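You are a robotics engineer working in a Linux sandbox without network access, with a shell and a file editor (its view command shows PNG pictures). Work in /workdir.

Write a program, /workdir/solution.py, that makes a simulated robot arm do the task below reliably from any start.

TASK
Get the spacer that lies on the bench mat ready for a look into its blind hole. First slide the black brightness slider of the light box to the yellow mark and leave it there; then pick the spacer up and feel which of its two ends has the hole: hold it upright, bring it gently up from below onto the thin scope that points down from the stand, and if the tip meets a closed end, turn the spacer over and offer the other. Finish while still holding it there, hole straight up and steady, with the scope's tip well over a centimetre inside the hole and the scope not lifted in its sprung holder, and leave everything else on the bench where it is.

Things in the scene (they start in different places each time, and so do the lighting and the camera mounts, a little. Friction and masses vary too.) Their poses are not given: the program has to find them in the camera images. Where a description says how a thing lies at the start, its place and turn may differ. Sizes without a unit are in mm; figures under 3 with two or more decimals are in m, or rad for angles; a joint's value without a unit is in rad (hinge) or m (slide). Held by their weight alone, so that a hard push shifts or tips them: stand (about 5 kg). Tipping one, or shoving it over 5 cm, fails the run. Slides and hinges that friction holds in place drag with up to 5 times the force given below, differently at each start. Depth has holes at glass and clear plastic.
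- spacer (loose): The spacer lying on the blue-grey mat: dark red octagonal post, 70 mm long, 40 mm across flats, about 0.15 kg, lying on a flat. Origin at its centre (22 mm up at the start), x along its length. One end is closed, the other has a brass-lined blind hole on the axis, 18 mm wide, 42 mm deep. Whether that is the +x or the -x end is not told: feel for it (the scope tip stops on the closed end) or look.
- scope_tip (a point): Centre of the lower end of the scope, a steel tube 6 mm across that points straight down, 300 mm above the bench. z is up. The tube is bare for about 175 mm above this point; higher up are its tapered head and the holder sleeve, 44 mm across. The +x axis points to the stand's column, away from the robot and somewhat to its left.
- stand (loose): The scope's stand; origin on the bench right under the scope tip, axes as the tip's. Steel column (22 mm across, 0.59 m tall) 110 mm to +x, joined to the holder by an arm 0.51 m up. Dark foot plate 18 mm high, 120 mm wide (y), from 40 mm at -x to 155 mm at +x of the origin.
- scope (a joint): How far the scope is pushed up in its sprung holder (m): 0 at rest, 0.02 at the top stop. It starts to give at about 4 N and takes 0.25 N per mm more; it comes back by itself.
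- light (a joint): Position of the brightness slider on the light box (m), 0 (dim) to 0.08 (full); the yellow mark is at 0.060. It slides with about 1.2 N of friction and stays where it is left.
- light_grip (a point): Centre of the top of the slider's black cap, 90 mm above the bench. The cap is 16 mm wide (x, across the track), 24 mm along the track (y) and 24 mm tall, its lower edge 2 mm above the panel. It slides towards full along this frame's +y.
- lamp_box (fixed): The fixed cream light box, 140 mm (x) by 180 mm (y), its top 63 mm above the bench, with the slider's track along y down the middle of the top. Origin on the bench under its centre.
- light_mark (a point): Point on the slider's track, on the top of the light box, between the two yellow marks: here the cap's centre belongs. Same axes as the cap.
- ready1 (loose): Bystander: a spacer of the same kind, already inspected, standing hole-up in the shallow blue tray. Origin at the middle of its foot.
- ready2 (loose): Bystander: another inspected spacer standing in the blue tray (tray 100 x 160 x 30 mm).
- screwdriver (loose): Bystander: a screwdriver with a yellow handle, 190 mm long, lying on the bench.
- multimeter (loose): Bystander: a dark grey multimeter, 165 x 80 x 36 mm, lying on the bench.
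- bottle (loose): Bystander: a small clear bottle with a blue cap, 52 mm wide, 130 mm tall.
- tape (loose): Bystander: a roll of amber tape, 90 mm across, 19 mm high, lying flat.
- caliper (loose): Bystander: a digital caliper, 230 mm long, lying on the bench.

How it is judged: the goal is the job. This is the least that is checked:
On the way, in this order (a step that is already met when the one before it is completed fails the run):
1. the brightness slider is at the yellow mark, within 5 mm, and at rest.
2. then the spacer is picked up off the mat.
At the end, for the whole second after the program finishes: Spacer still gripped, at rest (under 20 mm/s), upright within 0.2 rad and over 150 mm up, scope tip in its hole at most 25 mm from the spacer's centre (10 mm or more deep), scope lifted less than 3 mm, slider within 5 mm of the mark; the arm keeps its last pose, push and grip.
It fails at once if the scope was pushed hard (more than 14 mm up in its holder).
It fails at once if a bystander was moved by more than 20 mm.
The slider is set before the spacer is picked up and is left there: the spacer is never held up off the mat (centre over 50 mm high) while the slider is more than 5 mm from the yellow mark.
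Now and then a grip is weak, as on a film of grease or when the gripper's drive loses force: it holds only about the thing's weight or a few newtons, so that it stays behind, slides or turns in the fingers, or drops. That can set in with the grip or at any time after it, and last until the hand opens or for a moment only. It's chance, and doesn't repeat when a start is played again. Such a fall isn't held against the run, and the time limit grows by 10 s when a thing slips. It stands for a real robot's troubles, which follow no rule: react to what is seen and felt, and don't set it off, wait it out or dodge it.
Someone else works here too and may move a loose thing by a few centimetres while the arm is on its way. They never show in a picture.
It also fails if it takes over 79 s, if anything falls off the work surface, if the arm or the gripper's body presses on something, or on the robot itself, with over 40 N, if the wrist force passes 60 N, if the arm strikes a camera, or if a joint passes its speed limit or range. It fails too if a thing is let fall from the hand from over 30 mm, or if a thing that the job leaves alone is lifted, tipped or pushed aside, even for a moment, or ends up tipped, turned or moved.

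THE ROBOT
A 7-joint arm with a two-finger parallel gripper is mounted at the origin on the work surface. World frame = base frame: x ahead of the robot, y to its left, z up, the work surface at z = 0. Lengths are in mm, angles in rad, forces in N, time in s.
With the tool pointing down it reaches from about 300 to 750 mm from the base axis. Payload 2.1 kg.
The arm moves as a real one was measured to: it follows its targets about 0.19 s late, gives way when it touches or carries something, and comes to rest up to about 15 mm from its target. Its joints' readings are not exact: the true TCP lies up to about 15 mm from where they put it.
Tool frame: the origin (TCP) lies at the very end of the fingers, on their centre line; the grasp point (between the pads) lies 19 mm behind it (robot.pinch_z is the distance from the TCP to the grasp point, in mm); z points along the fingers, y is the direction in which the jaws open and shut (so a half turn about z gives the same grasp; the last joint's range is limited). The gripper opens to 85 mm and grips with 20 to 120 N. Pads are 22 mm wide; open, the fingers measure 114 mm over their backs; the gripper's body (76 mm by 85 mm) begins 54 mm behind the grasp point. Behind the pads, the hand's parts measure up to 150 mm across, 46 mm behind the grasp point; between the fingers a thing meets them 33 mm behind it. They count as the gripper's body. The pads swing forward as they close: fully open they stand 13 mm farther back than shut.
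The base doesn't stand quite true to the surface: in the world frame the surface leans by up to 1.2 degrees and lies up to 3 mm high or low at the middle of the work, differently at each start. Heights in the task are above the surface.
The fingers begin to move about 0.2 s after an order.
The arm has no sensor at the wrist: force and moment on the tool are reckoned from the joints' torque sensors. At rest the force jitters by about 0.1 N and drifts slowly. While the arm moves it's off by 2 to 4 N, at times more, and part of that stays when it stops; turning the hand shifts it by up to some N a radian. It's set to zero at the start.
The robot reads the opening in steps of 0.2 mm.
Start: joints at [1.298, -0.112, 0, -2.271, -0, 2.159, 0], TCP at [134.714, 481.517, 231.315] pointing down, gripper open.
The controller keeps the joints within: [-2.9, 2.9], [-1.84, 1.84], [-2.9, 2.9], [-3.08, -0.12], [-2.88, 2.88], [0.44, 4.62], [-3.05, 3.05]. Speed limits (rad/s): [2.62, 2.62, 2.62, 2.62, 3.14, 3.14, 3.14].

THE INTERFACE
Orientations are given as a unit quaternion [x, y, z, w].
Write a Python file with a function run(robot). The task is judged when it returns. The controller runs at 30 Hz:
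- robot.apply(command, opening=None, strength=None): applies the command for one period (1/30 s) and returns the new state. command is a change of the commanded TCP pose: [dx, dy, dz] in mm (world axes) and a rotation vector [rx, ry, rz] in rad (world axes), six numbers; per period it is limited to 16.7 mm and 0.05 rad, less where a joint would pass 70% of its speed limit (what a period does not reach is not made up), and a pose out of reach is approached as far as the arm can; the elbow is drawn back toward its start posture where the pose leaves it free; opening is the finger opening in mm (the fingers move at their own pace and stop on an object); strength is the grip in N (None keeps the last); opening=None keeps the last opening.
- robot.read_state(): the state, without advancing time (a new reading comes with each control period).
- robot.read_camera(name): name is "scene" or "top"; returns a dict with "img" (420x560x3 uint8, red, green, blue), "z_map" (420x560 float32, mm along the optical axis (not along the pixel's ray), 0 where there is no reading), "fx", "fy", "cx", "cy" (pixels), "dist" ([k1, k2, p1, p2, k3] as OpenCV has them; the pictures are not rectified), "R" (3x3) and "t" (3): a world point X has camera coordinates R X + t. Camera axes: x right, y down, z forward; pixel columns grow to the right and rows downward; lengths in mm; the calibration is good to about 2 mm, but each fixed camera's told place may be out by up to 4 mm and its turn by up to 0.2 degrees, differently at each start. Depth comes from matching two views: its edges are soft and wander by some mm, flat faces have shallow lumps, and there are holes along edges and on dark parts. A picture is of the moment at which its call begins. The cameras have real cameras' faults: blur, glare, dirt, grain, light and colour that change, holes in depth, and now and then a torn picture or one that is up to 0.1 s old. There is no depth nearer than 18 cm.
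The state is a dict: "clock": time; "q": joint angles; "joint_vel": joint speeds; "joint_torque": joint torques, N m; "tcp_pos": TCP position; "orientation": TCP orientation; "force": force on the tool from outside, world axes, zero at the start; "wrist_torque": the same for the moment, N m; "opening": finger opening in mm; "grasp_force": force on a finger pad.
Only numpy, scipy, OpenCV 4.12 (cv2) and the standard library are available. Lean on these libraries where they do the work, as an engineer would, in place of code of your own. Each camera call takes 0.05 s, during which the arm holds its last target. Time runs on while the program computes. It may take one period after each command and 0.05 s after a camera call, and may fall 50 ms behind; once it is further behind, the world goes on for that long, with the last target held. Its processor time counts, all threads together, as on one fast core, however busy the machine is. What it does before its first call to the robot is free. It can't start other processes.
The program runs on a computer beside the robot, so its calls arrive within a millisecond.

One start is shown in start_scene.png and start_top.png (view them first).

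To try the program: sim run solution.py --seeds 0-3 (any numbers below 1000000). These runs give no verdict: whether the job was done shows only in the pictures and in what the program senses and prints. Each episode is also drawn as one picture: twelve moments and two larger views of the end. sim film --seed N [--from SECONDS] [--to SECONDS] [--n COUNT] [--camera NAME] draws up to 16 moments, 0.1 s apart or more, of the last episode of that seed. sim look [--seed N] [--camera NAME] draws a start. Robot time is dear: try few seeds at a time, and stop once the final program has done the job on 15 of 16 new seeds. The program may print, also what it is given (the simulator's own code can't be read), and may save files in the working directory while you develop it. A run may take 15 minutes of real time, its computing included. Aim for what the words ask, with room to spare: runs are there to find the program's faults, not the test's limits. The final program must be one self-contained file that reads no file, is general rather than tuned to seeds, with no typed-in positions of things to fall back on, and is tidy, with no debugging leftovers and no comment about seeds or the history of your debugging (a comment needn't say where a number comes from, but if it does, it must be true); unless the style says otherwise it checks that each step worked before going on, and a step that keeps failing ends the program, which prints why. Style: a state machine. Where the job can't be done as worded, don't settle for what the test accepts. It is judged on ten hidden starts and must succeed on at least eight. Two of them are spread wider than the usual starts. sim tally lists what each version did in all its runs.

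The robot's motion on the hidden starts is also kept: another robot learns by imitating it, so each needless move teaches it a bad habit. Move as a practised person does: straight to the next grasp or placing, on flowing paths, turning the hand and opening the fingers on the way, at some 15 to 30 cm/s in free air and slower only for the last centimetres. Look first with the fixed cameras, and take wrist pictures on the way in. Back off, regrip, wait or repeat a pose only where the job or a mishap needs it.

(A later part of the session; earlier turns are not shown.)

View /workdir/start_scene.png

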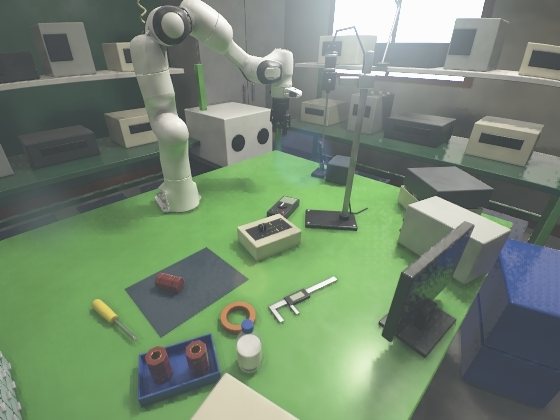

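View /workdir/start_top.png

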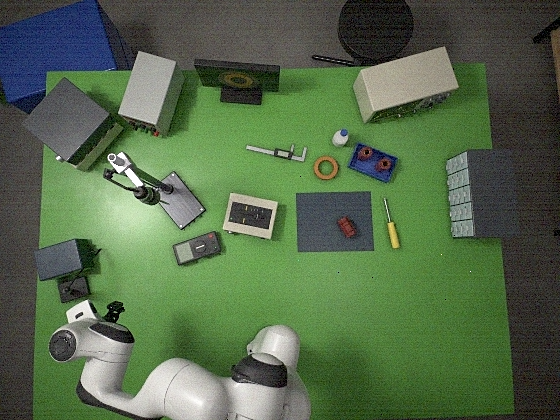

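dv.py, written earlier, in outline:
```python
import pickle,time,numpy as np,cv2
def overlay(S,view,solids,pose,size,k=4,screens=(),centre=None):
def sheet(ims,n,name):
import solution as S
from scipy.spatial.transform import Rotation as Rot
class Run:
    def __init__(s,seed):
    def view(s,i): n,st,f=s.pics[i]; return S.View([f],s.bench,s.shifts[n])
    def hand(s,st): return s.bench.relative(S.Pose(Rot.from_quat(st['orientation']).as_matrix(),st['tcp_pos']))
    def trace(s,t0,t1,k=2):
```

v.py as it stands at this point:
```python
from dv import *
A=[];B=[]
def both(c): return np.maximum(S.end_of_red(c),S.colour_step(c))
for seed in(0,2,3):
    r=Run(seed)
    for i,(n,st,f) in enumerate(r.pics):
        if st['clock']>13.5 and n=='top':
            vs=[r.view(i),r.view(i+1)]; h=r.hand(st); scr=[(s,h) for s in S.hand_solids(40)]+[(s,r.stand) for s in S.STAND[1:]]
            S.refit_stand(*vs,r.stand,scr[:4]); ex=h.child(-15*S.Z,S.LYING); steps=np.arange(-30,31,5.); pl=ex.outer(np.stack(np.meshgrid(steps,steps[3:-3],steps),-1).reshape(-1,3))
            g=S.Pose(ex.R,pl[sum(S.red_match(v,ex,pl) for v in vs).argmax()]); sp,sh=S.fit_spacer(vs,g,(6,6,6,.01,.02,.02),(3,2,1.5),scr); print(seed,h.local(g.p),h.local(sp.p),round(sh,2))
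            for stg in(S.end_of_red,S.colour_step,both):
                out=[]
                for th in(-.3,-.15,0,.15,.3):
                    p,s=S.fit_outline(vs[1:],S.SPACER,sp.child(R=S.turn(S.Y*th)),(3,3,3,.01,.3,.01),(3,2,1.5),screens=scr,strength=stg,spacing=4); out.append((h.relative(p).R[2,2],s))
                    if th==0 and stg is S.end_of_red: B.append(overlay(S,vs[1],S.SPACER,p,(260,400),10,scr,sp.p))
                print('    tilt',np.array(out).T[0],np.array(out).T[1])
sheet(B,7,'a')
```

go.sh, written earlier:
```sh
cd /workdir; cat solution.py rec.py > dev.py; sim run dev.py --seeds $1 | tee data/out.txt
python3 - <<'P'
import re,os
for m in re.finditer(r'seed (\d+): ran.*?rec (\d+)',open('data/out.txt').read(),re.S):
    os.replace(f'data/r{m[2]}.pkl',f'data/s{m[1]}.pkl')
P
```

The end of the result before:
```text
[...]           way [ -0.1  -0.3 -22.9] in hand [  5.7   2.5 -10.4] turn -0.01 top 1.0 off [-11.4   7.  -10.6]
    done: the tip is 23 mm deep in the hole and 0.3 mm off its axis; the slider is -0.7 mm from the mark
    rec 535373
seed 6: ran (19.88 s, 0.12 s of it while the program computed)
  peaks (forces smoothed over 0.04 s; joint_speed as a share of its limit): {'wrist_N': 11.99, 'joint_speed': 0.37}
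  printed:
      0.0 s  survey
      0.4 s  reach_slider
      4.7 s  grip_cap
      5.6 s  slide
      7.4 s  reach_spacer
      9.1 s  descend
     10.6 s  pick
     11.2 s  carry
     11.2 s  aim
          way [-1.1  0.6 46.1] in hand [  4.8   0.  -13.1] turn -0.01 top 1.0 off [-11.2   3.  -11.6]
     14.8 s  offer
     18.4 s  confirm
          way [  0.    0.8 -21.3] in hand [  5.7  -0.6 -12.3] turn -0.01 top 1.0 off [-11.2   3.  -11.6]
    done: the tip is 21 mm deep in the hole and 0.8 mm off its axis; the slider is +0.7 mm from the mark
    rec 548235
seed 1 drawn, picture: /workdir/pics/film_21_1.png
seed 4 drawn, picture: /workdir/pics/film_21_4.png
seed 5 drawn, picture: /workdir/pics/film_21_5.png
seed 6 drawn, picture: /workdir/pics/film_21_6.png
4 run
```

```bash
cd /workdir; cat > v.py <<'E'
from dv import *
Run(5).trace(15.2,18.1,2); print(); Run(4).trace(15.8,20,3)
ims=[]
for seed in(1,4,5,6):
    r=Run(seed); t=np.array([l[0]['clock'] for l in r.log]); p=np.array([l[0]['tcp_pos'] for l in r.log]); v=np.linalg.norm(np.gradient(p,t,axis=0),axis=1); F=np.array([l[0]['force'][2] for l in r.log])
    im=np.full((260,1500,3),255,np.uint8)
    for k in range(25): cv2.line(im,(k*60,0),(k*60,260),(220,220,220))
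    for y,c in((v*.6,(0,0,0)),(p[:,2]*.7,(255,0,0)),(130+F*8,(0,0,255)),(np.array([l[0]['opening'] for l in r.log]),(0,160,0))): cv2.polylines(im,[np.c_[t*60,255-y].astype(np.int32)],False,c)
    ims.append(im); print('q',np.min([l[0]['q'] for l in r.log],0),np.max([l[0]['q'] for l in r.log],0))
sheet(ims,1,'a')
E
python3 v.py
```

View /workdir/pics/a.png

```text
15.21 [481.5 270.4 223.8] e [1.3 0.8 2.9] [ 1.4 -0.7 -0.8] tr [ 5.1 -1.5  3.5] F [-0.7 -8.8 -9.8] 38.6 72
15.28 [481.5 273.1 223.7] e [1.4 1.3 3.4] [ 1.4 -0.7 -0.8] tr [ 5.2 -1.4  3.7] F [-0.1 -8.6 -9.6] 38.6 72
15.34 [481.7 274.7 223.6] e [1.2 1.7 3.8] [ 1.4 -0.7 -0.7] tr [ 5.2 -1.1  4.1] F [  0.7  -8.7 -10.2] 38.6 72
15.41 [481.8 275.4 223.5] e [1.  2.3 4.1] [ 1.3 -0.7 -0.7] tr [ 5.2 -0.8  4.6] F [  0.5  -8.9 -10.4] 38.6 72
15.57 [481.9 275.8 223.6] e [0.8 3.2 4.3] [ 1.2 -0.7 -0.6] tr [ 5.2 -0.1  5.2] F [  0.7  -9.  -10.3] 38.6 72
15.64 [482.  275.9 223.9] e [0.8 3.3 4.2] [ 1.2 -0.6 -0.6] tr [5.3 0.4 5.8] F [  0.5  -9.2 -10.3] 38.6 72
15.71 [482.2 276.  224.4] e [0.6 3.3 3.8] [ 1.1 -0.6 -0.6] tr [5.3 0.8 6.2] F [  0.3  -9.4 -10.4] 38.6 72
15.78 [482.4 276.1 225.1] e [0.4 3.2 3.4] [ 1.  -0.6 -0.5] tr [5.2 1.2 6.6] F [  0.6  -9.2 -10.3] 38.6 72
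15.84 [482.7 276.2 226. ] e [0.1 2.9 3.2] [ 0.9 -0.5 -0.5] tr [5.2 1.5 6.9] F [  0.5  -8.4 -10.4] 38.6 72
15.91 [483.  276.4 226.9] e [-0.2  2.6  3.4] [ 0.7 -0.5 -0.4] tr [5.1 1.7 7.3] F [ -0.1  -8.5 -10.3] 38.6 72
15.97 [483.4 276.6 227.9] e [-0.5  2.1  4.1] [ 0.6 -0.4 -0.4] tr [5.  1.7 7.9] F [  0.2  -8.8 -10.2] 38.6 72
16.04 [483.7 276.7 229.4] e [-0.7  1.5  5.1] [ 0.5 -0.3 -0.4] tr [4.9 1.7 8.5] F [  0.   -8.7 -10.7] 38.6 72
16.11 [484.1 276.7 231.6] e [-1.   1.   5.9] [ 0.4 -0.1 -0.4] tr [4.7 1.5 9.1] F [ -0.2  -8.3 -10.6] 38.6 72
16.18 [484.7 276.7 234.6] e [-1.5  0.5  6.2] [ 0.5  0.2 -0.4] tr [4.5 1.4 9.5] F [  0.4  -9.7 -11.3] 38.6 72
16.24 [485.5 276.7 238.2] e [-2.1 -0.1  5.9] [ 0.5  0.6 -0.4] tr [4.3 1.2 9.7] F [  1.7  -9.7 -11.9] 38.6 72
16.31 [486.3 276.6 242.3] e [-2.8 -0.7  5.1] [ 0.4  0.8 -0.4] tr [3.9 1.1 9.8] F [  1.3  -9.2 -10.6] 38.6 72
16.38 [487.1 276.6 246.7] e [-3.5 -1.2  4. ] [ 0.4  1.  -0.4] tr [3.6 0.8 9.6] F [  1.4  -9.8 -11.5] 38.6 72
16.44 [487.9 276.5 251. ] e [-4.2 -1.8  2.7] [ 0.3  1.1 -0.4] tr [3.1 0.6 9.4] F [  2.2  -9.7 -10.5] 38.6 72
16.51 [488.5 276.2 255. ] e [-4.9 -2.1  1.5] [ 0.2  1.2 -0.4] tr [2.7 0.4 9.1] F [  2.9 -10.2  -9.9] 38.6 72
16.57 [488.9 275.5 258.4] e [-5.4 -2.1  0.5] [ 0.1  1.2 -0.4] tr [2.2 0.3 8.9] F [ 3.1 -9.1 -9.7] 38.6 72
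16.64 [489.  274.8 260.9] e [-5.6 -1.8 -0.3] [-0.   1.3 -0.3] tr [1.7 0.2 8.6] F [ 2.6 -8.4 -8.9] 38.6 72
16.71 [488.7 274.1 262.7] e [-5.4 -1.4 -0.7] [-0.   1.3 -0.2] tr [1.2 0.2 8.5] F [ 2.1 -8.5 -9.4] 38.6 72
16.77 [488.3 273.5 263.8] e [-5.  -1.  -0.8] [-0.1  1.2 -0.2] tr [0.7 0.3 8.4] F [ 1.5 -9.6 -8.8] 38.6 72
16.84 [487.7 273.1 264.2] e [-4.5 -0.6 -0.5] [-0.1  1.2 -0.1] tr [0.3 0.3 8.4] F [ 0.9 -9.3 -8.3] 38.6 72
16.91 [487.2 272.7 264.6] e [-3.9 -0.3 -0. ] [-0.1  1.1 -0.1] tr [-0.   0.4  8.6] F [ 1.  -9.1 -8.4] 38.6 72
16.98 [486.7 272.4 265. ] e [-3.4  0.   0.5] [-0.1  0.9 -0.1] tr [-0.3  0.5  8.8] F [ 1.  -9.2 -8.6] 38.6 72
17.04 [486.3 272.3 265.5] e [-3.   0.3  0.8] [-0.2  0.9 -0.1] tr [-0.6  0.6  8.9] F [ 0.8 -9.6 -8.7] 38.6 72
17.11 [485.9 272.3 265.6] e [-2.6  0.3  0.9] [-0.2  0.8 -0. ] tr [-0.8  0.6  9. ] F [ 0.5 -9.5 -8.5] 38.6 72
17.18 [485.4 272.3 265.4] e [-2.1  0.3  1.2] [-0.2  0.7 -0.1] tr [-1.   0.6  9.2] F [ 0.8 -9.3 -8.4] 38.6 72
17.24 [484.9 272.4 265. ] e [-1.6  0.2  1.7] [-0.2  0.6 -0.1] tr [-1.1  0.6  9.5] F [ 1.1 -8.9 -9.1] 38.6 72
17.31 [484.6 272.5 264.7] e [-1.2  0.1  2.1] [-0.2  0.6 -0.1] tr [-1.1  0.5  9.9] F [ 0.9 -8.8 -9. ] 38.6 72
17.38 [484.4 272.5 264.6] e [-1.   0.1  2.4] [-0.2  0.5 -0.1] tr [-1.1  0.5 10.3] F [ 0.9 -8.7 -9.1] 38.6 72
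17.44 [484.4 272.5 264.8] e [-0.9  0.1  2.4] [-0.2  0.4 -0.1] tr [-1.2  0.5 10.6] F [ 0.7 -8.8 -9.1] 38.6 72
17.51 [484.5 272.5 265.5] e [-0.9  0.1  2. ] [-0.2  0.4 -0.1] tr [-1.3  0.5 10.8] F [  1.   -8.8 -10. ] 38.6 72
17.57 [484.6 272.5 266.7] e [-1.   0.1  1.4] [-0.3  0.3 -0.1] tr [-1.4  0.5 10.8] F [ 1.  -9.1 -9.9] 38.6 72
17.64 [484.7 272.5 268.1] e [-1.1  0.1  0.5] [-0.3  0.3 -0.1] tr [-1.6  0.5 10.6] F [  0.5  -8.6 -10.2] 38.6 72
17.71 [484.7 272.6 269.8] e [-1.2  0.  -0.5] [-0.4  0.3 -0.1] tr [-1.7  0.5 10.3] F [  0.6  -8.7 -10.4] 38.6 72
17.77 [484.6 272.6 271.4] e [-1.2 -0.  -1.3] [-0.4  0.3 -0.1] tr [-1.8  0.5 10. ] F [  0.9  -9.1 -10.8] 38.6 72
17.84 [484.5 272.7 273. ] e [-1.  -0.1 -1.9] [-0.5  0.3 -0.1] tr [-1.9  0.5  9.6] F [  0.6  -8.9 -11.5] 38.6 72
17.91 [484.3 272.7 274.5] e [ 0.1 -0.  -0.7] [-0.5  0.4 -0.2] tr [-1.6  0.5  9.8] F [  1.3  -9.3 -11. ] 38.6 72
17.98 [484.1 272.7 275.5] e [ 0.3 -0.  -2.1] [-0.6  0.4 -0.2] tr [-1.5  0.5  9.2] F [  1.5  -8.8 -10.6] 38.6 72
18.04 [483.8 272.7 275.2] e [ 0.4 -0.  -2.7] [-0.5  0.4 -0.2] tr [-1.5  0.5  8.6] F [  1.5  -9.  -10.8] 38.6 72

15.88 [546.3 351.9 222.8] e [2.5 2.2 2.8] [ 1.5 -1.2 -0.9] tr [ 5.3 -1.1  3.3] F [ 1.1  1.1 -5.1] 38.0 77
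15.98 [547.8 357.2 222.7] e [1.7 2.3 3.5] [ 1.5 -1.  -0.9] tr [ 5.1 -0.9  3.6] F [ 0.5  2.3 -7.1] 38.0 77
16.08 [548.7 360.3 222.3] e [0.9 2.4 4.3] [ 1.5 -0.9 -0.9] tr [ 4.9 -0.7  4.2] F [ 1.1  1.8 -6.3] 38.0 77
16.18 [548.9 361.7 221.9] e [0.7 2.5 4.9] [ 1.5 -0.7 -0.9] tr [ 4.9 -0.3  5.2] F [ 0.1  1.9 -6.5] 38.0 77
16.38 [549.1 362.5 222.7] e [0.7 2.6 4.6] [ 1.4 -0.5 -0.8] tr [5.  0.2 6.1] F [-0.3  0.9 -6.9] 38.0 77
16.48 [549.2 362.8 223.2] e [0.6 2.4 4.1] [ 1.4 -0.4 -0.8] tr [5.1 0.7 6.9] F [-0.1  1.2 -6.1] 38.0 77
16.58 [549.4 363.1 224.2] e [0.4 1.9 3.6] [ 1.2 -0.4 -0.7] tr [5.1 0.9 7.5] F [ 0.5  1.9 -7. ] 38.0 77
16.68 [549.7 363.1 225.6] e [0.1 1.3 3.5] [ 0.9 -0.3 -0.7] tr [5.  1.  8.1] F [ 0.7  1.9 -6.4] 38.0 77
16.78 [550.5 362.4 227.3] e [-0.4  1.   4.5] [ 0.7 -0.3 -0.6] tr [4.8 1.  8.9] F [ 0.5  1.7 -7. ] 38.0 77
16.88 [551.8 361.  230.4] e [-1.6  1.   5.5] [ 0.5 -0.1 -0.5] tr [4.4 1.1 9.7] F [-0.1  1.3 -7.4] 38.0 77
16.98 [553.5 359.6 235.1] e [-3.2  1.   5.3] [ 0.5  0.3 -0.3] tr [ 3.7  1.1 10.1] F [-0.6  1.4 -6.5] 38.0 77
17.08 [554.9 358.7 241. ] e [-4.8  0.7  3.9] [ 0.4  0.9 -0.2] tr [ 2.8  1.1 10. ] F [ 0.5  3.  -6.2] 38.0 77
17.18 [555.7 357.8 246.7] e [-5.9  0.1  2.2] [ 0.3  1.2 -0.1] tr [2.  0.9 9.7] F [-0.1  1.7 -6.1] 38.0 77
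17.28 [555.6 357.  251.3] e [-6.1 -0.3  0.7] [ 0.2  1.4 -0.1] tr [1.3 0.8 9.4] F [ 0.9  1.7 -6.2] 38.0 77
17.38 [554.9 356.6 254.2] e [-5.5 -0.5 -0.2] [ 0.1  1.4 -0. ] tr [0.6 0.7 9.1] F [ 1.5  2.4 -5.9] 38.0 77
17.48 [553.9 356.7 255.6] e [-4.6 -0.8 -0.4] [ 0.   1.4 -0.1] tr [0.  0.5 9. ] F [ 2.   2.2 -6.4] 38.0 77
17.58 [553.1 356.9 256.3] e [-3.7 -1.2  0.2] [-0.   1.2 -0.1] tr [-0.4  0.3  9.2] F [ 2.1  2.8 -6.6] 38.0 77
17.68 [552.4 357.  257. ] e [-3.  -1.4  0.6] [-0.1  1.1 -0.2] tr [-0.8 -0.   9.4] F [ 2.5  2.8 -6.2] 38.0 77
17.78 [551.8 356.8 256.9] e [-2.4 -1.3  1.1] [-0.1  0.9 -0.2] tr [-1.2 -0.2  9.6] F [ 2.5  2.8 -6.4] 38.0 77
17.88 [551.2 356.7 256.2] e [-1.7 -1.2  1.9] [-0.1  0.8 -0.2] tr [-1.4 -0.4 10.2] F [ 2.2  2.8 -6. ] 38.0 77
17.98 [550.8 356.6 255.7] e [-1.3 -1.1  2.6] [-0.1  0.6 -0.2] tr [-1.5 -0.6 10.9] F [ 2.3  2.9 -6.1] 38.0 77
18.08 [550.6 356.6 256. ] e [-1.  -1.   2.6] [-0.2  0.5 -0.2] tr [-1.6 -0.7 11.5] F [ 2.4  2.5 -6.1] 38.0 77
18.18 [550.6 356.6 257.1] e [-1.  -1.   1.9] [-0.2  0.4 -0.2] tr [-1.7 -0.9 11.7] F [ 2.3  1.9 -6. ] 38.0 77
18.28 [550.7 356.5 258.9] e [-1.  -1.   0.7] [-0.3  0.4 -0.2] tr [-1.9 -1.  11.5] F [ 2.4  1.9 -6.8] 38.0 77
18.38 [550.6 356.5 261.2] e [-1.  -0.9 -0.8] [-0.4  0.4 -0.2] tr [-2.  -1.1 11. ] F [ 3.2  1.3 -6.7] 38.0 77
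18.48 [550.5 356.4 263.5] e [-0.9 -0.8 -2. ] [-0.5  0.4 -0.2] tr [-2.1 -1.2 10.4] F [ 2.5  1.8 -6.5] 38.0 77
18.58 [550.2 356.3 265.6] e [-0.7 -0.7 -2.5] [-0.6  0.4 -0.2] tr [-2.2 -1.3  9.8] F [ 2.2  1.2 -6.6] 38.0 77
18.68 [550.  356.2 267.6] e [-0.5 -0.7 -2.5] [-0.6  0.4 -0.2] tr [-2.1 -1.3  9.5] F [ 1.3  1.1 -6.9] 38.0 77
18.78 [549.9 356.1 269.7] e [-0.3 -0.6 -2.3] [-0.7  0.4 -0.2] tr [-2.1 -1.4  9.2] F [ 1.2  1.7 -6.6] 38.0 77
18.88 [550.  356.  271.8] e [-0.3 -0.5 -2.1] [-0.8  0.4 -0.2] tr [-2.1 -1.4  8.9] F [ 1.1  1.7 -6.3] 38.0 77
18.98 [550.3 355.7 274.1] e [-0.6 -0.2 -1.9] [-0.8  0.3 -0.1] tr [-2.2 -1.3  8.7] F [ 1.3  1.4 -6.3] 38.0 77
19.08 [550.6 355.3 276.4] e [-0.9  0.1 -1.8] [-0.8  0.3 -0.1] tr [-2.4 -1.2  8.5] F [ 1.3  1.2 -6.7] 38.0 77
19.18 [550.9 355.  278.7] e [-1.2  0.5 -1.8] [-0.8  0.3 -0. ] tr [-2.6 -1.1  8.3] F [ 1.3  2.1 -6.9] 38.0 77
19.28 [551.1 354.6 281.1] e [-1.4  0.9 -1.8] [-0.7  0.3  0. ] tr [-2.8 -0.9  8.1] F [ 1.4  1.9 -7.1] 38.0 77
19.38 [551.2 354.2 283.3] e [-1.5  1.3 -1.8] [-0.7  0.3  0.1] tr [-3.1 -0.6  7.8] F [ 1.4  1.5 -6.5] 38.0 77
19.48 [551.  354.2 285.1] e [-1.5  1.4 -1.8] [-0.7  0.3  0.2] tr [-3.2 -0.4  7.5] F [ 1.6  2.  -6.1] 38.0 77
19.58 [550.6 354.6 286.5] e [-1.1  1.1 -1.7] [-0.6  0.3  0.2] tr [-3.3 -0.3  7.3] F [ 1.7  2.7 -6.4] 38.0 77
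19.68 [550.  355.2 287. ] e [-0.5  0.6 -1.4] [-0.5  0.3  0.1] tr [-3.2 -0.4  7.1] F [ 1.7  2.8 -6.1] 38.0 77
19.78 [549.5 355.6 286.8] e [ 0.   0.1 -0.8] [-0.4  0.3  0.1] tr [-3.1 -0.5  7.1] F [ 1.2  3.  -6.1] 38.0 77
19.88 [549.2 355.5 286.1] e [ 0.4 -0.   0.2] [-0.4  0.2  0.1] tr [-3.  -0.5  7.4] F [ 1.1  2.9 -5.6] 38.0 77
19.98 [549.1 355.2 285.6] e [0.6 0.2 0.9] [-0.3  0.2  0.1] tr [-2.9 -0.4  7.7] F [ 1.2  3.4 -6.1] 38.0 77
q [-0.34 -0.34 -0.31 -2.59 -0.05  1.81 -2.76] [ 1.3   0.44  0.24 -2.13  2.01  2.57  1.29]
q [-0.43 -0.27 -0.35 -2.49 -0.04  1.93 -2.73] [ 1.3   0.53  0.22 -1.76  2.11  2.7   1.79]
q [-0.48 -0.4  -0.32 -2.62 -0.06  1.74 -0.  ] [ 1.3   0.34  0.16 -2.1   1.95  2.7   1.89]
q [-0.31 -0.23 -0.32 -2.47 -0.03  1.89 -0.  ] [ 1.3   0.41  0.27 -2.07  2.1   2.59  1.59]
```

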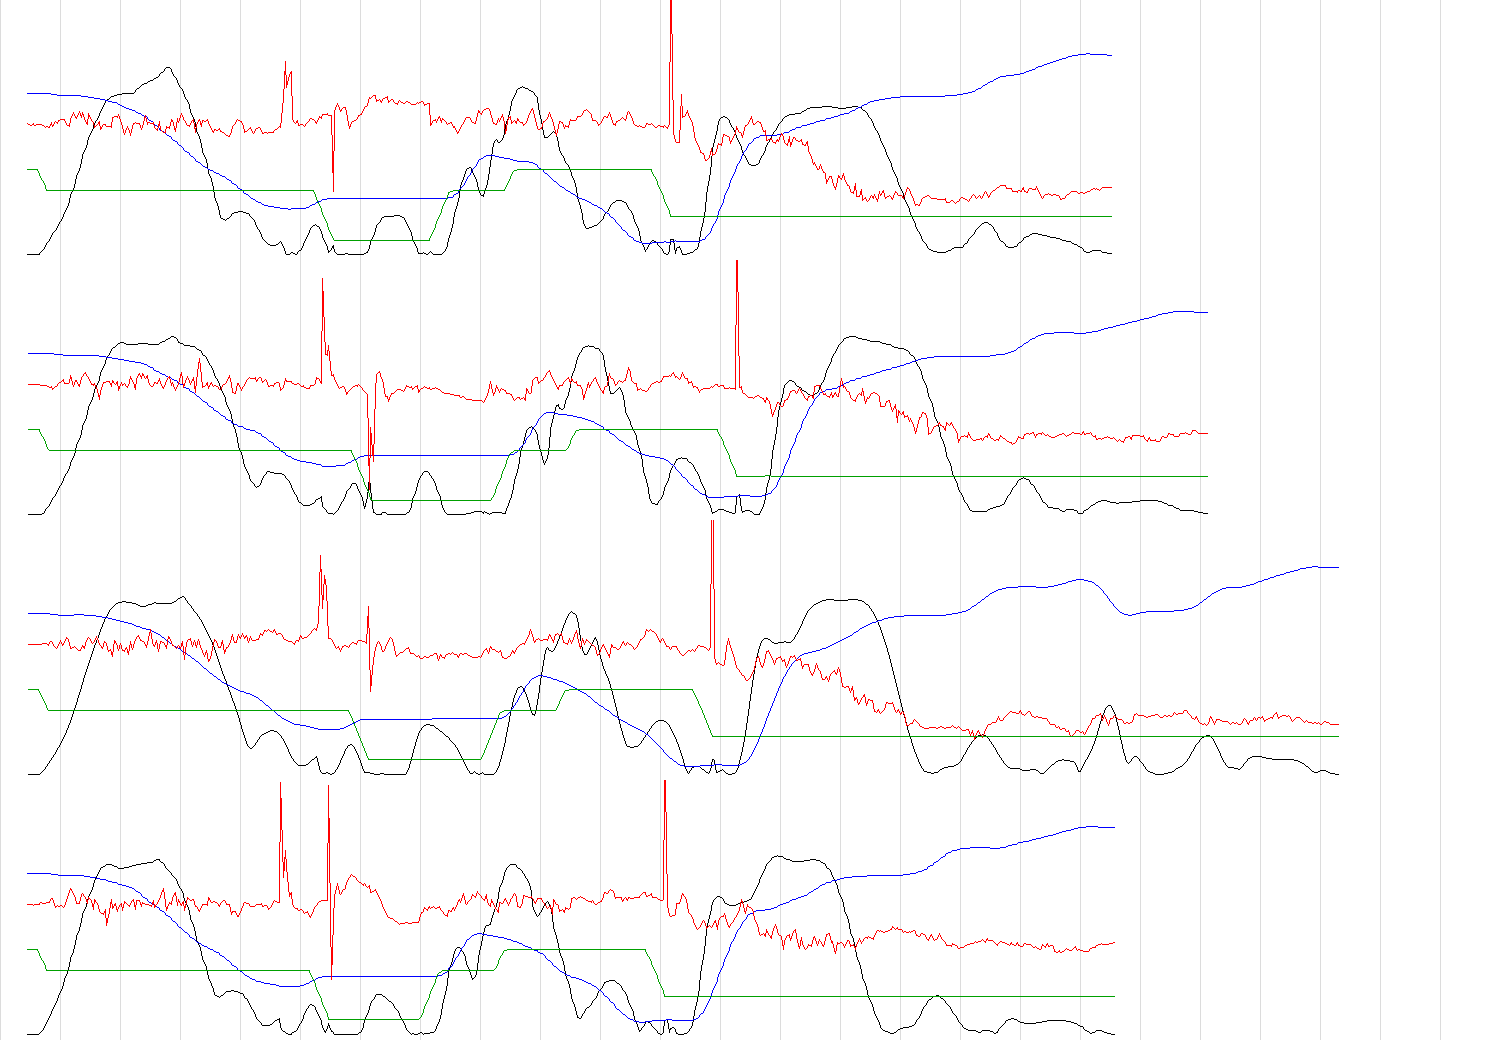

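```bash
cd /workdir && cat -n solution.py | sed -n 1,520p
```

```bash
cd /workdir && cat -n solution.py | sed -n 520,1100p
```

```bash
cd /workdir && cat rec.py go.sh dv.py; sim tally
```

```text
     1	"""Set the light box's slider, then offer the spacer's blind hole to the scope.
     2	
     3	Things are found by fitting simple solid models to both fixed cameras. The hand moves on
     4	overlapping smooth strokes under a slow position loop, and a state machine (class Job) runs the
     5	steps and checks each one. Units: mm, rad, N, s. Once the bench is found, all poses are in the
     6	bench's frame: the world's, tipped and raised to lie on the work surface.
     7	"""
     8	from collections import Counter, deque, namedtuple
     9	from functools import lru_cache
    10	
    11	import cv2
    12	import numpy as np
    13	from scipy import ndimage
    14	from scipy.signal import windows
    15	from scipy.spatial.transform import Rotation
    16	
    17	cv2.setNumThreads(1)
    18	
    19	# ================================================================ geometry
    20	X, Y, Z = np.eye(3)
    21	
    22	
    23	def turn(rotvec):
    24	    return cv2.Rodrigues(np.asarray(rotvec, float))[0]
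    25	
    26	
    27	def rotvec_of(R):
    28	    return Rotation.from_matrix(R).as_rotvec()
    29	
    30	
    31	def unit(v):
    32	    return v / np.linalg.norm(v, axis=-1, keepdims=True)
    33	
    34	
    35	def heading_of(v):
    36	    return np.arctan2(v[1], v[0])
    37	
    38	
    39	def towards(heading):
    40	    return np.array([np.cos(heading), np.sin(heading), 0.0])
    41	
    42	
    43	class Pose(namedtuple("Pose", "R p")):
    44	    """A frame: its axes are the columns of R, its origin is p."""
    45	
    46	    def outer(self, local):
    47	        return np.asarray(local) @ self.R.T + self.p
    48	
    49	    def local(self, outer):
    50	        return (np.asarray(outer) - self.p) @ self.R
    51	
    52	    def child(self, p=(0, 0, 0), R=np.eye(3)):
    53	        return Pose(self.R @ R, self.outer(p))
    54	
    55	    def relative(self, other):
    56	        return Pose(self.R.T @ other.R, self.local(other.p))
    57	
    58	
    59	WORLD = Pose(np.eye(3), np.zeros(3))
    60	
    61	
    62	class Prism:
    63	    """A convex solid: a counter-clockwise outline in x, y, drawn out from z0 to z1."""
    64	
    65	    def __init__(self, outline, z0, z1):
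    66	        outline = np.asarray(outline, float)
    67	        n = len(outline)
    68	        low, high = np.c_[outline, np.full(n, z0)], np.c_[outline, np.full(n, z1)]
    69	        i = np.arange(n)
    70	        j = np.roll(i, -1)
    71	        self.corners = np.r_[low, high]
    72	        self.normals = np.r_[unit(np.cross(low[j] - low, Z)), [-Z, Z]]
    73	        self.offsets = np.r_[np.sum(self.normals[:n] * low, 1), -z0, z1]
    74	        self.starts, self.ends = np.r_[low, high, low], np.r_[low[j], high[j], high]
    75	        self.faces = np.c_[np.r_[i, i, i], np.r_[np.full(n, n), np.full(n, n + 1), np.roll(i, 1)]]
    76	
    77	    def silhouette(self, eye, spacing):
    78	        """Points on the outline seen from the eye, and the outward normals there."""
    79	        front = self.normals @ eye > self.offsets
    80	        rim = front[self.faces[:, 0]] != front[self.faces[:, 1]]
    81	        a, d = self.starts[rim], self.ends[rim] - self.starts[rim]
    82	        across = np.cross(d, unit(a - eye))
    83	        out = unit(across) * np.sign(np.sum(across * (a - self.corners.mean(0)), 1))[:, None]
    84	        count = np.ceil(np.linalg.norm(across, axis=1) / spacing).astype(int)
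    85	        edge = np.repeat(np.arange(len(a)), count)
    86	        along = (np.arange(len(edge)) - (np.cumsum(count) - count)[edge] + 0.5) / count[edge]
    87	        return a[edge] + d[edge] * along[:, None], out[edge]
    88	
    89	    def hides(self, points, eye, margin):
    90	        """Which of the points have this solid, grown by margin, between them and the eye."""
    91	        rate = (eye - points) @ self.normals.T + 1e-9
    92	        cut = (self.offsets + margin - points @ self.normals.T) / rate
    93	        return np.where(rate < 0, cut, 0).max(1).clip(0) < np.where(rate > 0, cut, 1).min(1)
    94	
    95	
    96	def block(x0, x1, y0, y1, z0, z1):
    97	    return Prism([(x0, y0), (x1, y0), (x1, y1), (x0, y1)], z0, z1)
    98	
    99	
   100	def post(width, z0, z1, x=0.0, sides=16):
   101	    a = (np.arange(sides) + 0.5) * 2 * np.pi / sides
   102	    return Prism(np.c_[np.cos(a), np.sin(a)] * width / 2 / np.cos(np.pi / sides) + (x, 0), z0, z1)
   103	
   104	
   105	# ================================================================ the things' shapes
   106	BOX_TOP, PANEL_TOP = 63.0, 64.0
   107	BOX = [block(-38, 38, -74, 74, PANEL_TOP - 0.5, PANEL_TOP), block(-70, 70, -90, 90, BOX_TOP - 1, BOX_TOP)]
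   108	CAP_HALF_X, CAP_HALF_Y, CAP_BOTTOM, CAP_TOP = 8.0, 12.0, 66.0, 90.0
   109	TRACK = np.arange(-43.0, 43.5, 1.0)  # places of the cap, along the box's y
   110	MARK_Y = 20.0
   111	
   112	TIP_HEIGHT, COLUMN_X = 300.0, 110.0
   113	STAND = [block(-40, 155, -60, 60, 0, 18), post(22, 35, 590, x=COLUMN_X),  # foot, column
   114	         block(90, 130, -20, 20, 490, 530), block(30, 90, -11, 11, 500, 520),  # clamp, arm
   115	         post(43, 485, 535), post(32, 535, 588), post(22, 588, 606)]  # sleeve, scope's body
   116	
   117	SPACER_WIDTH, SPACER_HALF, LYING_HEIGHT = 40.0, 35.0, 22.0
   118	SPACER = [post(SPACER_WIDTH, -SPACER_HALF, SPACER_HALF, sides=8)]  # its axis is the model's z
   119	LYING = turn(Y * np.pi / 2)  # lays the model's z along x
   120	ALLOWED_TURN = 0.13  # of the spacer in the fingers
   121	
   122	
   123	def pads_back(opening):
   124	    """How far behind the TCP the fingers end."""
   125	    return 13 * (opening / 85) ** 2.5
   126	
   127	
   128	def hand_solids(opening):
   129	    """Fingers, their links and the body, in the tool frame."""
   130	    pad, end = opening / 2, -pads_back(opening)
   131	    return [block(-11, 11, pad, pad + 8, -50, end), block(-11, 11, -pad - 8, -pad, -50, end),
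   132	            block(-20, 20, -pad - 35, pad + 35, -100, -50), post(85, -380, -75)]
   133	
   134	
   135	# ================================================================ pictures
   136	@lru_cache(maxsize=None)
   137	def pixel_rays(fx, fy, cx, cy, dist, shape):
   138	    """For each pixel, the point of its ray at unit depth, in camera axes."""
   139	    K = np.array([[fx, 0, cx], [0, fy, cy], [0, 0, 1]])
   140	    uv = np.dstack(np.meshgrid(np.arange(shape[1]), np.arange(shape[0]))).astype(np.float32)
   141	    xy = cv2.undistortPoints(uv.reshape(-1, 1, 2), K, np.array(dist)).reshape(*shape, 2)
   142	    return np.dstack([xy, np.ones(shape, np.float32)])
   143	
   144	
   145	class View:
   146	    """What one camera shows: one frame, or three frames of a still scene merged."""
   147	
   148	    def __init__(self, frames, bench, shift):
   149	        f = frames[0]
   150	        img, self.depth = f["img"], f["z_map"]
   151	        if len(frames) == 3:
   152	            a, b, c = (g["img"] for g in frames)
   153	            img = np.maximum(np.minimum(a, b), np.minimum(np.maximum(a, b), c))  # the median
   154	            readings = sum((g["z_map"] > 0).astype(np.float32) for g in frames)
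   155	            self.depth = sum(g["z_map"] for g in frames) / np.maximum(readings, 1)
   156	        self.img = img.astype(np.float32)
   157	        self.K = np.array([[f["fx"], 0, f["cx"]], [0, f["fy"], f["cy"]], [0, 0, 1]])
   158	        self.dist = np.asarray(f["dist"], float)
   159	        self.rays = pixel_rays(f["fx"], f["fy"], f["cx"], f["cy"], tuple(self.dist), self.depth.shape)
   160	        R = np.asarray(f["R"], float)
   161	        self.R, self.eye = R @ bench.R, bench.local(-R.T @ f["t"])
   162	        self.shift = np.array(shift, float)  # pixels; makes up for the error of the camera's told pose
   163	
   164	    def project(self, points, slopes=False):
   165	        """Pixels of the points, and if asked their derivatives by the points."""
   166	        uv, jac = cv2.projectPoints((np.reshape(points, (-1, 3)) - self.eye) @ self.R.T,
   167	                                    np.zeros(3), np.zeros(3), self.K, self.dist)
   168	        uv = uv[:, 0] + self.shift
   169	        return (uv, jac[:, 3:6].reshape(-1, 2, 3) @ self.R) if slopes else uv
   170	
   171	    def directions(self, uv):
   172	        """Directions, of unit depth, of the rays through the pixels."""
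   173	        xy = cv2.undistortPoints((uv - self.shift).reshape(-1, 1, 2), self.K, self.dist)[:, 0]
   174	        return np.c_[xy, np.ones(len(xy))] @ self.R
   175	
   176	    def cloud(self, mask):
   177	        """The points seen at those of the masked pixels that have depth."""
   178	        mask = mask & (self.depth > 0)
   179	        rays = self.rays[mask] - np.r_[self.shift / self.K.diagonal()[:2], 0]
   180	        return rays * self.depth[mask, None] @ self.R + self.eye
   181	
   182	    def layer(self, low, high):
   183	        """The points within the arm's reach that lie between two heights."""
   184	        height = self.eye[2] + self.rays @ self.R[:, 2].astype(np.float32) * self.depth
   185	        points = self.cloud((height > low) & (height < high))
   186	        return points[within_reach(points)]
   187	
   188	    def colours(self, uv):
   189	        grid = np.asarray(uv, np.float32).reshape(len(uv), -1, 2)
   190	        found = cv2.remap(self.img, grid, None, cv2.INTER_LINEAR, borderMode=cv2.BORDER_REPLICATE)
   191	        return found.reshape(*np.shape(uv)[:-1], 3)
   192	
   193	
   194	def within_reach(points):
   195	    r = np.hypot(points[..., 0], points[..., 1])
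   196	    return (r > 250) & (r < 900) & (points[..., 0] > 150)
   197	
   198	
   199	def colour_step(change):
   200	    return np.linalg.norm(change, axis=-1) / np.sqrt(3)
   201	
   202	
   203	def end_of_red(change):
   204	    return 1.8 * np.maximum(change[..., 1] - change[..., 0], 0)
   205	
   206	
   207	def redness(rgb):
   208	    """Above zero for the spacers' red; not for amber, brass, cream or grey."""
   209	    r, g, b = np.moveaxis(rgb, -1, 0)
   210	    return (r - g - 1.2 * np.maximum(g - b, 0)) / (r + 25)
   211	
   212	
   213	def find_edges(view, uv, normal, reach, strength):
   214	    """Along each normal, how far off the best edge lies (pixels) and how strong it is."""
   215	    offsets = np.arange(-reach - 1, reach + 1.25, 0.5)
   216	    line = uv[:, None] + offsets[:, None] * normal[:, None]
   217	    side = (normal[:, ::-1] * (0.8, -0.8))[:, None]
   218	    profile = (view.colours(line - side) + view.colours(line) + view.colours(line + side)) / 3
   219	    edge, offsets = strength(profile[:, 2:] - profile[:, :-2]), offsets[2:-2]
   220	    before, here, after = edge[:, :-2], edge[:, 1:-1], edge[:, 2:]
   221	    peak = (here >= before) & (here > after)
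   222	    merit = peak * np.sqrt(here) * np.exp(-0.5 * (offsets / reach) ** 2)
   223	    pick = np.arange(len(uv)), merit.argmax(1)
   224	    bend = np.minimum(before[pick] - 2 * here[pick] + after[pick], -1e-3)
   225	    fine = np.clip(0.25 * (before[pick] - after[pick]) / bend, -0.25, 0.25)
   226	    return offsets[pick[1]] + fine, here[pick] * peak[pick]
   227	
   228	
   229	def screened(view, points, screens):
   230	    """Which of the points lie behind one of the (solid, pose) screens."""
   231	    hidden = np.zeros(len(points), bool)
   232	    for solid, frame in screens:
   233	        hidden |= solid.hides(frame.local(points), frame.local(view.eye), 2.0)
   234	    return hidden
   235	
   236	
   237	def outline_in(view, solids, pose, screens, spacing):
   238	    """Silhouette points and normals, in the model's frame, that nothing known hides."""
   239	    eye = pose.local(view.eye)
   240	    parts = [s.silhouette(eye, spacing) for s in solids]
   241	    points, normals = (np.concatenate(p) for p in zip(*parts))
   242	    owner = np.repeat(np.arange(len(solids)), [len(p) for p, _ in parts])
   243	    hidden = screened(view, pose.outer(points), screens)
   244	    for i, solid in enumerate(solids):
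   245	        hidden |= solid.hides(points, eye, 0.3) & (owner != i)
   246	    return points[~hidden], normals[~hidden]
   247	
   248	
   249	def fit_outline(views, solids, guess, slack, reaches, shift_slack=1e-3, screens=(),
   250	                strength=colour_step, spacing=7.0):
   251	    """Move a model until its silhouettes lie on the pictures' edges.
   252	
   253	    slack is how far the guess may be out along (mm) and about (rad) its own axes, shift_slack how
   254	    far the views' shifts may change (pixels), reaches the search width of each round (pixels).
   255	    Returns the pose and the share of the outline that found an edge.
   256	    """
   257	    prior = 1 / np.r_[slack, [shift_slack] * 2 * len(views)]
   258	    pose, total = guess, np.zeros(len(prior))
   259	    for reach in reaches:
   260	        rows, misses, trusts = [], [], []
   261	        for k, view in enumerate(views):
   262	            points, normals = outline_in(view, solids, pose, screens, spacing)
   263	            if len(points) == 0:
   264	                continue
   265	            uv, slopes = view.project(pose.outer(points), slopes=True)
   266	            slopes = slopes @ pose.R
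   267	            normal = unit(np.linalg.solve(slopes @ slopes.transpose(0, 2, 1), slopes @ normals[..., None])[..., 0])
   268	            miss, edge = find_edges(view, uv, normal, reach, strength)
   269	            pull = np.einsum("ni,nij->nj", normal, slopes)
   270	            row = np.zeros((len(uv), len(prior)))
   271	            row[:, :6] = np.c_[pull, np.cross(points, pull)]
   272	            row[:, 6 + 2 * k:8 + 2 * k] = normal
   273	            rows.append(row)
   274	            misses.append(miss)
   275	            trusts.append(edge ** 2 / (edge ** 2 + 8.0 ** 2))
   276	        if not rows:
   277	            return guess, 0.0
   278	        A, miss, trust = np.concatenate(rows), np.concatenate(misses), np.concatenate(trusts)
   279	        step = np.zeros(len(prior))
   280	        for scale in np.geomspace(1.5 * reach, max(reach / 3, 0.8), 5):  # ever stricter with outliers
   281	            w = 2 * trust / (1 + ((miss - A @ step) / scale) ** 2) ** 2
   282	            step = np.linalg.solve((A.T * w) @ A + np.diag(prior ** 2), (A.T * w) @ miss - prior ** 2 * total)
   283	        total += step
   284	        pose = pose.child(step[:3], turn(step[3:6]))
   285	        for k, view in enumerate(views):
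   286	            view.shift += step[6 + 2 * k:8 + 2 * k]
   287	    return pose, np.mean((abs(miss - A @ step) < 0.8) & (trust > 0.3))
   288	
   289	
   290	# ================================================================ finding the things
   291	def find_bench(views):
   292	    """The work surface, as a frame whose z is its normal."""
   293	    planes = []
   294	    for view in views:
   295	        sparse = np.zeros(view.depth.shape, bool)
   296	        sparse[::3, ::3] = True
   297	        points = view.cloud(sparse)
   298	        points = points[within_reach(points) & (abs(points[:, 2]) < 30)]
   299	        A = np.c_[points[:, :2], np.ones(len(points))]
   300	        flat = np.ones(len(points), bool)
   301	        for band in (12, 8, 6, 5):
   302	            plane = np.linalg.lstsq(A[flat], points[flat, 2], rcond=None)[0]
   303	            flat = abs(A @ plane - points[:, 2]) < band
   304	        planes.append(plane)
   305	    a, b, c = np.mean(planes, 0)
   306	    return Pose(turn([b, -a, 0]), c * Z)
   307	
   308	
   309	def footprints(points, cell):
   310	    """The sizeable groups of points that hang together when seen from above."""
   311	    if len(points) == 0:
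   312	        return []
   313	    ij = ((points[:, :2] - points[:, :2].min(0)) / cell).astype(int)
   314	    grid = np.zeros(ij.max(0) + 1, bool)
   315	    grid[tuple(ij.T)] = True
   316	    label = ndimage.label(grid, np.ones((3, 3)))[0][tuple(ij.T)]
   317	    return [points[label == k] for k in np.flatnonzero(np.bincount(label) > 80)]
   318	
   319	
   320	def bounding_rectangle(points):
   321	    """Centre, heading of the long side, length and width."""
   322	    centre, (a, b), angle = cv2.minAreaRect(points[:, :2].astype(np.float32))
   323	    return np.r_[centre, 0], np.radians(angle + 90 * (b > a)), max(a, b), min(a, b)
   324	
   325	
   326	def best_fit(fits, least_share):
   327	    pose, share = max(fits, key=lambda fit: fit[1], default=(None, 0))
   328	    return pose if share >= least_share else None
   329	
   330	
   331	ON_BENCH = (20, 20, 0.01, 1e-4, 1e-4, 0.3)  # slack of a thing that stands flat on the bench
   332	
   333	
   334	def find_box(top, scene):
   335	    """The light box, with +y towards full brightness."""
   336	    fits = []
   337	    for group in footprints(top.layer(BOX_TOP - 12, BOX_TOP + 12), 5):
   338	        centre, heading, length, width = bounding_rectangle(group)
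   339	        if abs(length - 180) < 35 and abs(width - 140) < 35:
   340	            guess = Pose(turn(Z * (heading - np.pi / 2)), centre)
   341	            fits.append(fit_outline([top], BOX, guess, ON_BENCH, (5, 3, 2)))
   342	    box = best_fit(fits, 0.6)
   343	    if box is None:
   344	        return None
   345	    box, _ = fit_outline([top, scene], BOX, box, (20, 20, 2, 0.002, 0.002, 0.1), (4, 2, 1.5), shift_slack=1.0)
   346	    marks = np.array([(x, MARK_Y, PANEL_TOP) for x in (-27, -24, -21, -18, 18, 21, 24, 27)])
   347	    here, opposite = (np.mean(top.colours(top.project(box.outer(marks * (1, side, 1)))) @ (1, 1, -2))
   348	                      for side in (1, -1))
   349	    return box if here > opposite else box.child(R=turn(Z * np.pi))
   350	
   351	
   352	def find_stand(top, scene):
   353	    """The stand, first told by the height and size of its arm."""
   354	    fits = []
   355	    for group in footprints(top.layer(490, 600), 8):
   356	        _, _, length, width = bounding_rectangle(group)
   357	        if abs(length - 155) < 45 and width < 110:
   358	            middle = np.median(group[:, :2], 0)
   359	            along = np.linalg.svd(group[:, :2] - middle, full_matrices=False)[2][0]
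   360	            along *= np.sign(along @ middle)
   361	            middle += along * np.percentile((group[:, :2] - middle) @ along, [2, 98]).mean()
   362	            for heading in heading_of(along) + np.array([0, -0.12, 0.12]):
   363	                guess = Pose(turn(Z * heading), np.r_[middle, 0] - towards(heading) * COLUMN_X / 2)
   364	                fits.append(fit_outline([top], STAND, guess, ON_BENCH, (6, 3, 2), spacing=10))
   365	    stand = best_fit(fits, 0.5)
   366	    return None if stand is None else refit_stand(top, scene, stand)
   367	
   368	
   369	def refit_stand(top, scene, stand, screens=()):
   370	    """The stand close to a known pose. Shifts the two views so that they agree on it."""
   371	    guess = Pose(turn(Z * heading_of(stand.R[:, 0])), stand.p * (1, 1, 0))
   372	    fit = fit_outline([top, scene], STAND, guess, (20, 20, 2, 0.004, 0.004, 0.1), (3, 2, 1.5),
   373	                      shift_slack=1.0, screens=screens)
   374	    return best_fit([fit], 0.6)
   375	
   376	
   377	def cap_evidence(view, box, fine=3):
   378	    """Log-likelihood of each place on the track: the cap is drawn there and compared with the view.
   379	
   380	    The brightness of each face is left free. None if something blocks the view of the track.
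   381	    """
   382	    corners = view.project(box.outer([(x, y, z) for x in (-20, 20) for y in (-64, 64)
   383	                                      for z in (PANEL_TOP, CAP_TOP)]))
   384	    (u0, v0), (u1, v1) = np.floor(corners.min(0)).astype(int), np.ceil(corners.max(0)).astype(int)
   385	    h, w = v1 - v0, u1 - u0
   386	    uv = np.dstack(np.meshgrid(u0 + (np.arange(w * fine) + 0.5) / fine - 0.5,
   387	                               v0 + (np.arange(h * fine) + 0.5) / fine - 0.5))
   388	    ray, eye = view.directions(uv.reshape(-1, 2)) @ box.R, box.local(view.eye)
   389	
   390	    def as_pixels(layers, blur=0.5):
   391	        image = np.asarray(layers, np.float32).reshape(-1, w * fine)
   392	        image = cv2.resize(image, (w, len(image) // fine), interpolation=cv2.INTER_AREA)
   393	        return cv2.GaussianBlur(image, (0, 0), blur).reshape(-1, h * w)
   394	
   395	    def misfit(A, seen, ridge):
   396	        weights = np.linalg.solve(A.transpose(0, 2, 1) @ A + np.diag(ridge), (seen @ A)[..., None])
   397	        left = np.sum(((A @ weights)[..., 0] - seen) ** 2, 1) + weights[..., 0] ** 2 @ ridge
   398	        return left, weights[..., 0]
   399	
   400	    # Where each ray meets the panel, and where it enters and leaves the space that the cap sweeps.
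   401	    to_panel, to_bottom, to_top = ((z - eye[2]) / ray[:, 2] for z in (PANEL_TOP, CAP_BOTTOM, CAP_TOP))
   402	    to_sides = np.sort((np.array([[-CAP_HALF_X], [CAP_HALF_X]]) - eye[0]) / (ray[:, 0] + 1e-9), 0)
   403	    enter, leave = np.maximum(to_sides[0], to_top), np.minimum(to_sides[1], to_bottom)
   404	    x, y, _ = (eye + ray * to_panel[:, None]).T
   405	    swept, on_top = enter < leave, to_top > to_sides[0]
   406	    use = as_pixels((abs(x) < 14) & (abs(y) < 62) | swept & (abs(y) < 75))[0] > 0.3
   407	    depth = view.depth[v0:v1, u0:u1].ravel()
   408	    nearer = as_pixels(to_panel)[0] - depth
   409	    deep = use & (depth > 0) & (abs(nearer) < 70)
   410	    if deep.sum() < 0.7 * use.sum() or np.sum(use & (depth > 0) & ~deep) > 0.02 * use.sum():
   411	        return None
   412	
   413	    y_in, y_out = ((eye[1] + ray[:, 1] * t).astype(np.float32) - TRACK[:, None].astype(np.float32)
   414	                   for t in (enter, leave))
   415	    hit = swept & (np.minimum(y_in, y_out) < CAP_HALF_Y) & (np.maximum(y_in, y_out) > -CAP_HALF_Y)
   416	    face, line = swept & (abs(y_in) < CAP_HALF_Y), swept & (abs(y_in) < 1.2)
   417	    cap = np.stack([as_pixels(m)[:, use] for m in (line & on_top, line & ~on_top, face & on_top,
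   418	                                                   face & ~on_top, hit & ~face)], 2)
   419	    shading = as_pixels([np.ones_like(x), x / 40, y / 60, (y / 60) ** 2]).T
   420	    print_on_box = as_pixels([(abs(x) > 38) | (abs(y) > 74), (abs(y - MARK_Y) < 3) & (abs(abs(x) - 22) < 9),
   421	                              (abs(x) < 1.5) & (abs(y) < 50)]).T
   422	    A = np.concatenate([cap, np.broadcast_to(shading[use], (len(TRACK), use.sum(), 4)),
   423	                        print_on_box[use] * (1 - cap[..., 2:].sum(2, keepdims=True))], 2)
   424	    grey = view.img[v0:v1, u0:u1].mean(2).ravel()
   425	    ridge = np.r_[0.02, 0.05, 0.5, 0.5, 0.5, [1e-3] * 7]
   426	    left, weights = misfit(A, grey[use], ridge)
   427	    left += np.sum(np.minimum(weights[:, :2], 0) ** 2 * np.sum(cap[..., :2] ** 2, 1), 1)  # the line is white
   428	    evidence = -use.sum() / 8 * np.log(left)
   429	
   430	    rise = as_pixels(hit * (to_panel - enter).astype(np.float32), blur=1.3)[:, deep]
   431	    A = np.concatenate([rise[..., None], np.broadcast_to(shading[deep, :3], (*rise.shape, 3))], 2)
   432	    left, weights = misfit(A, nearer[deep], np.full(4, 1e-2))
   433	    evidence -= deep.sum() / 30 * np.log(np.where(weights[:, 0] > 0, left, left.max()))
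   434	    return evidence - evidence.max()
   435	
   436	
   437	def cap_place(evidence):
   438	    weight = np.exp(evidence - evidence.max()) * (abs(TRACK - TRACK[evidence.argmax()]) < 4)
   439	    return weight @ TRACK / weight.sum()
   440	
   441	
   442	def red_blobs(view):
   443	    """The red patches of about a spacer's size within reach: (place of the centre, pixels) of each."""
   444	    red = redness(cv2.blur(view.img, (3, 3))) > 0.06
   445	    _, labels, stats, centroids = cv2.connectedComponentsWithStats(red.astype(np.uint8))
   446	    blobs = []
   447	    for k in np.flatnonzero((stats[:, 4] > 60) & (stats[:, 4] < 2000)):
   448	        u0, v0, w, h, area = stats[k]
   449	        v, u = np.nonzero(labels[v0:v0 + h, u0:u0 + w] == k) + np.array([[v0], [u0]])
   450	        depths = view.depth[v, u][view.depth[v, u] > 0]
   451	        if len(depths) < 10:
   452	            continue
   453	        depth, ray = np.median(depths), view.directions(centroids[k])[0]
   454	        centre = view.eye + ray * depth + unit(ray) * 15
   455	        if 1000 < area * (depth / view.K[0, 0]) ** 2 < 5500 and within_reach(centre) and centre[2] < 110:
   456	            blobs.append((centre, np.c_[u, v]))
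   457	    return blobs
   458	
   459	
   460	def drawn(view, solid, pose, corner, size):
   461	    """The solid's silhouette in a patch of the view."""
   462	    hull = cv2.convexHull(np.round((view.project(pose.outer(solid.corners)) - corner) * 16).astype(np.int32))
   463	    return cv2.fillConvexPoly(np.zeros(size[::-1], np.uint8), hull, 1, shift=4)
   464	
   465	
   466	def likeness(view, pose, pixels):
   467	    """Overlap over union of the spacer's silhouette and a patch."""
   468	    corner = pixels.min(0) - 20
   469	    body = drawn(view, SPACER[0], pose, corner, np.ptp(pixels, axis=0) + 41)
   470	    shared = np.count_nonzero(body[tuple((pixels - corner).T[::-1])])
   471	    return shared / (np.count_nonzero(body) + len(pixels) - shared)
   472	
   473	
   474	def fit_spacer(views, guess, slack, reaches, screens):
   475	    return fit_outline(views, SPACER, guess, slack, reaches, screens=screens, strength=end_of_red, spacing=4.0)
   476	
   477	
   478	def stands(spacer):
   479	    return abs(spacer.R[2, 2]) > 0.7
   480	
   481	
   482	def fit_loose_spacer(views, guess, screens):
   483	    slack = (15, 15, 1, 1e-3, 1e-3, 1e-3) if stands(guess) else (1, 15, 15, 0.3, 1e-3, 1e-3)
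   484	    return fit_spacer(views, guess, slack, (4, 2, 1.5), screens)
   485	
   486	
   487	def loose_spacers(views, screens=(), others=()):
   488	    """Fits (pose, share) of the spacers that lie or stand about, but for those at the other places."""
   489	    fits = []
   490	    for view in views:
   491	        for centre, pixels in red_blobs(view):
   492	            if any(np.linalg.norm((centre - place)[:2]) < 40 for place in others):
   493	                continue
   494	            on_mat = centre + (centre - view.eye) * (LYING_HEIGHT - centre[2]) / (centre - view.eye)[2]
   495	            lying_at = on_mat if abs(centre[2] - LYING_HEIGHT) < 11 else centre
   496	            guesses = [Pose(turn(Z * a) @ LYING, lying_at) for a in np.arange(12) * np.pi / 12]
   497	            guesses.append(Pose(np.eye(3), centre))
   498	            guess = max(guesses, key=lambda pose: likeness(view, pose, pixels))
   499	            fits.append(fit_loose_spacer(views, guess, screens))
   500	    return fits
   501	
   502	
   503	def red_match(view, pose, screens, places):
   504	    """Red in the spacer's silhouette less what is plainly not red, with the spacer at each of the places."""
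   505	    half, size = 44, (89, 89)
   506	    corner = np.round(view.project(pose.p)[0]) - half
   507	    patch = cv2.getRectSubPix(view.img, size, tuple(corner + half))
   508	    red = np.clip(redness(cv2.blur(patch, (3, 3))) / 0.1, 0, 1)
   509	    in_sight = sum(drawn(view, solid, frame, corner, size) for solid, frame in screens) == 0
   510	    body = drawn(view, SPACER[0], pose, corner, size)[20:-20, 20:-20].astype(np.float32)
   511	    match = cv2.filter2D(red - 0.6 * (1 - red) * in_sight, -1, body / body.sum(), borderType=cv2.BORDER_CONSTANT)
   512	    return ndimage.map_coordinates(match, (view.project(places) - corner).T[::-1], order=1)
   513	
   514	
   515	def find_held_spacer(top, scene, expected, screens):
   516	    """The spacer in a level hand. It may have slid, or turned about the jaws' axis (the model's y)."""
   517	    views, steps = [top, scene], np.arange(-30, 31, 5.0)
   518	    grid = np.stack(np.meshgrid(steps[2:-2], steps[3:-3], steps), -1).reshape(-1, 3)
   519	    places = expected.outer(grid)
   520
```

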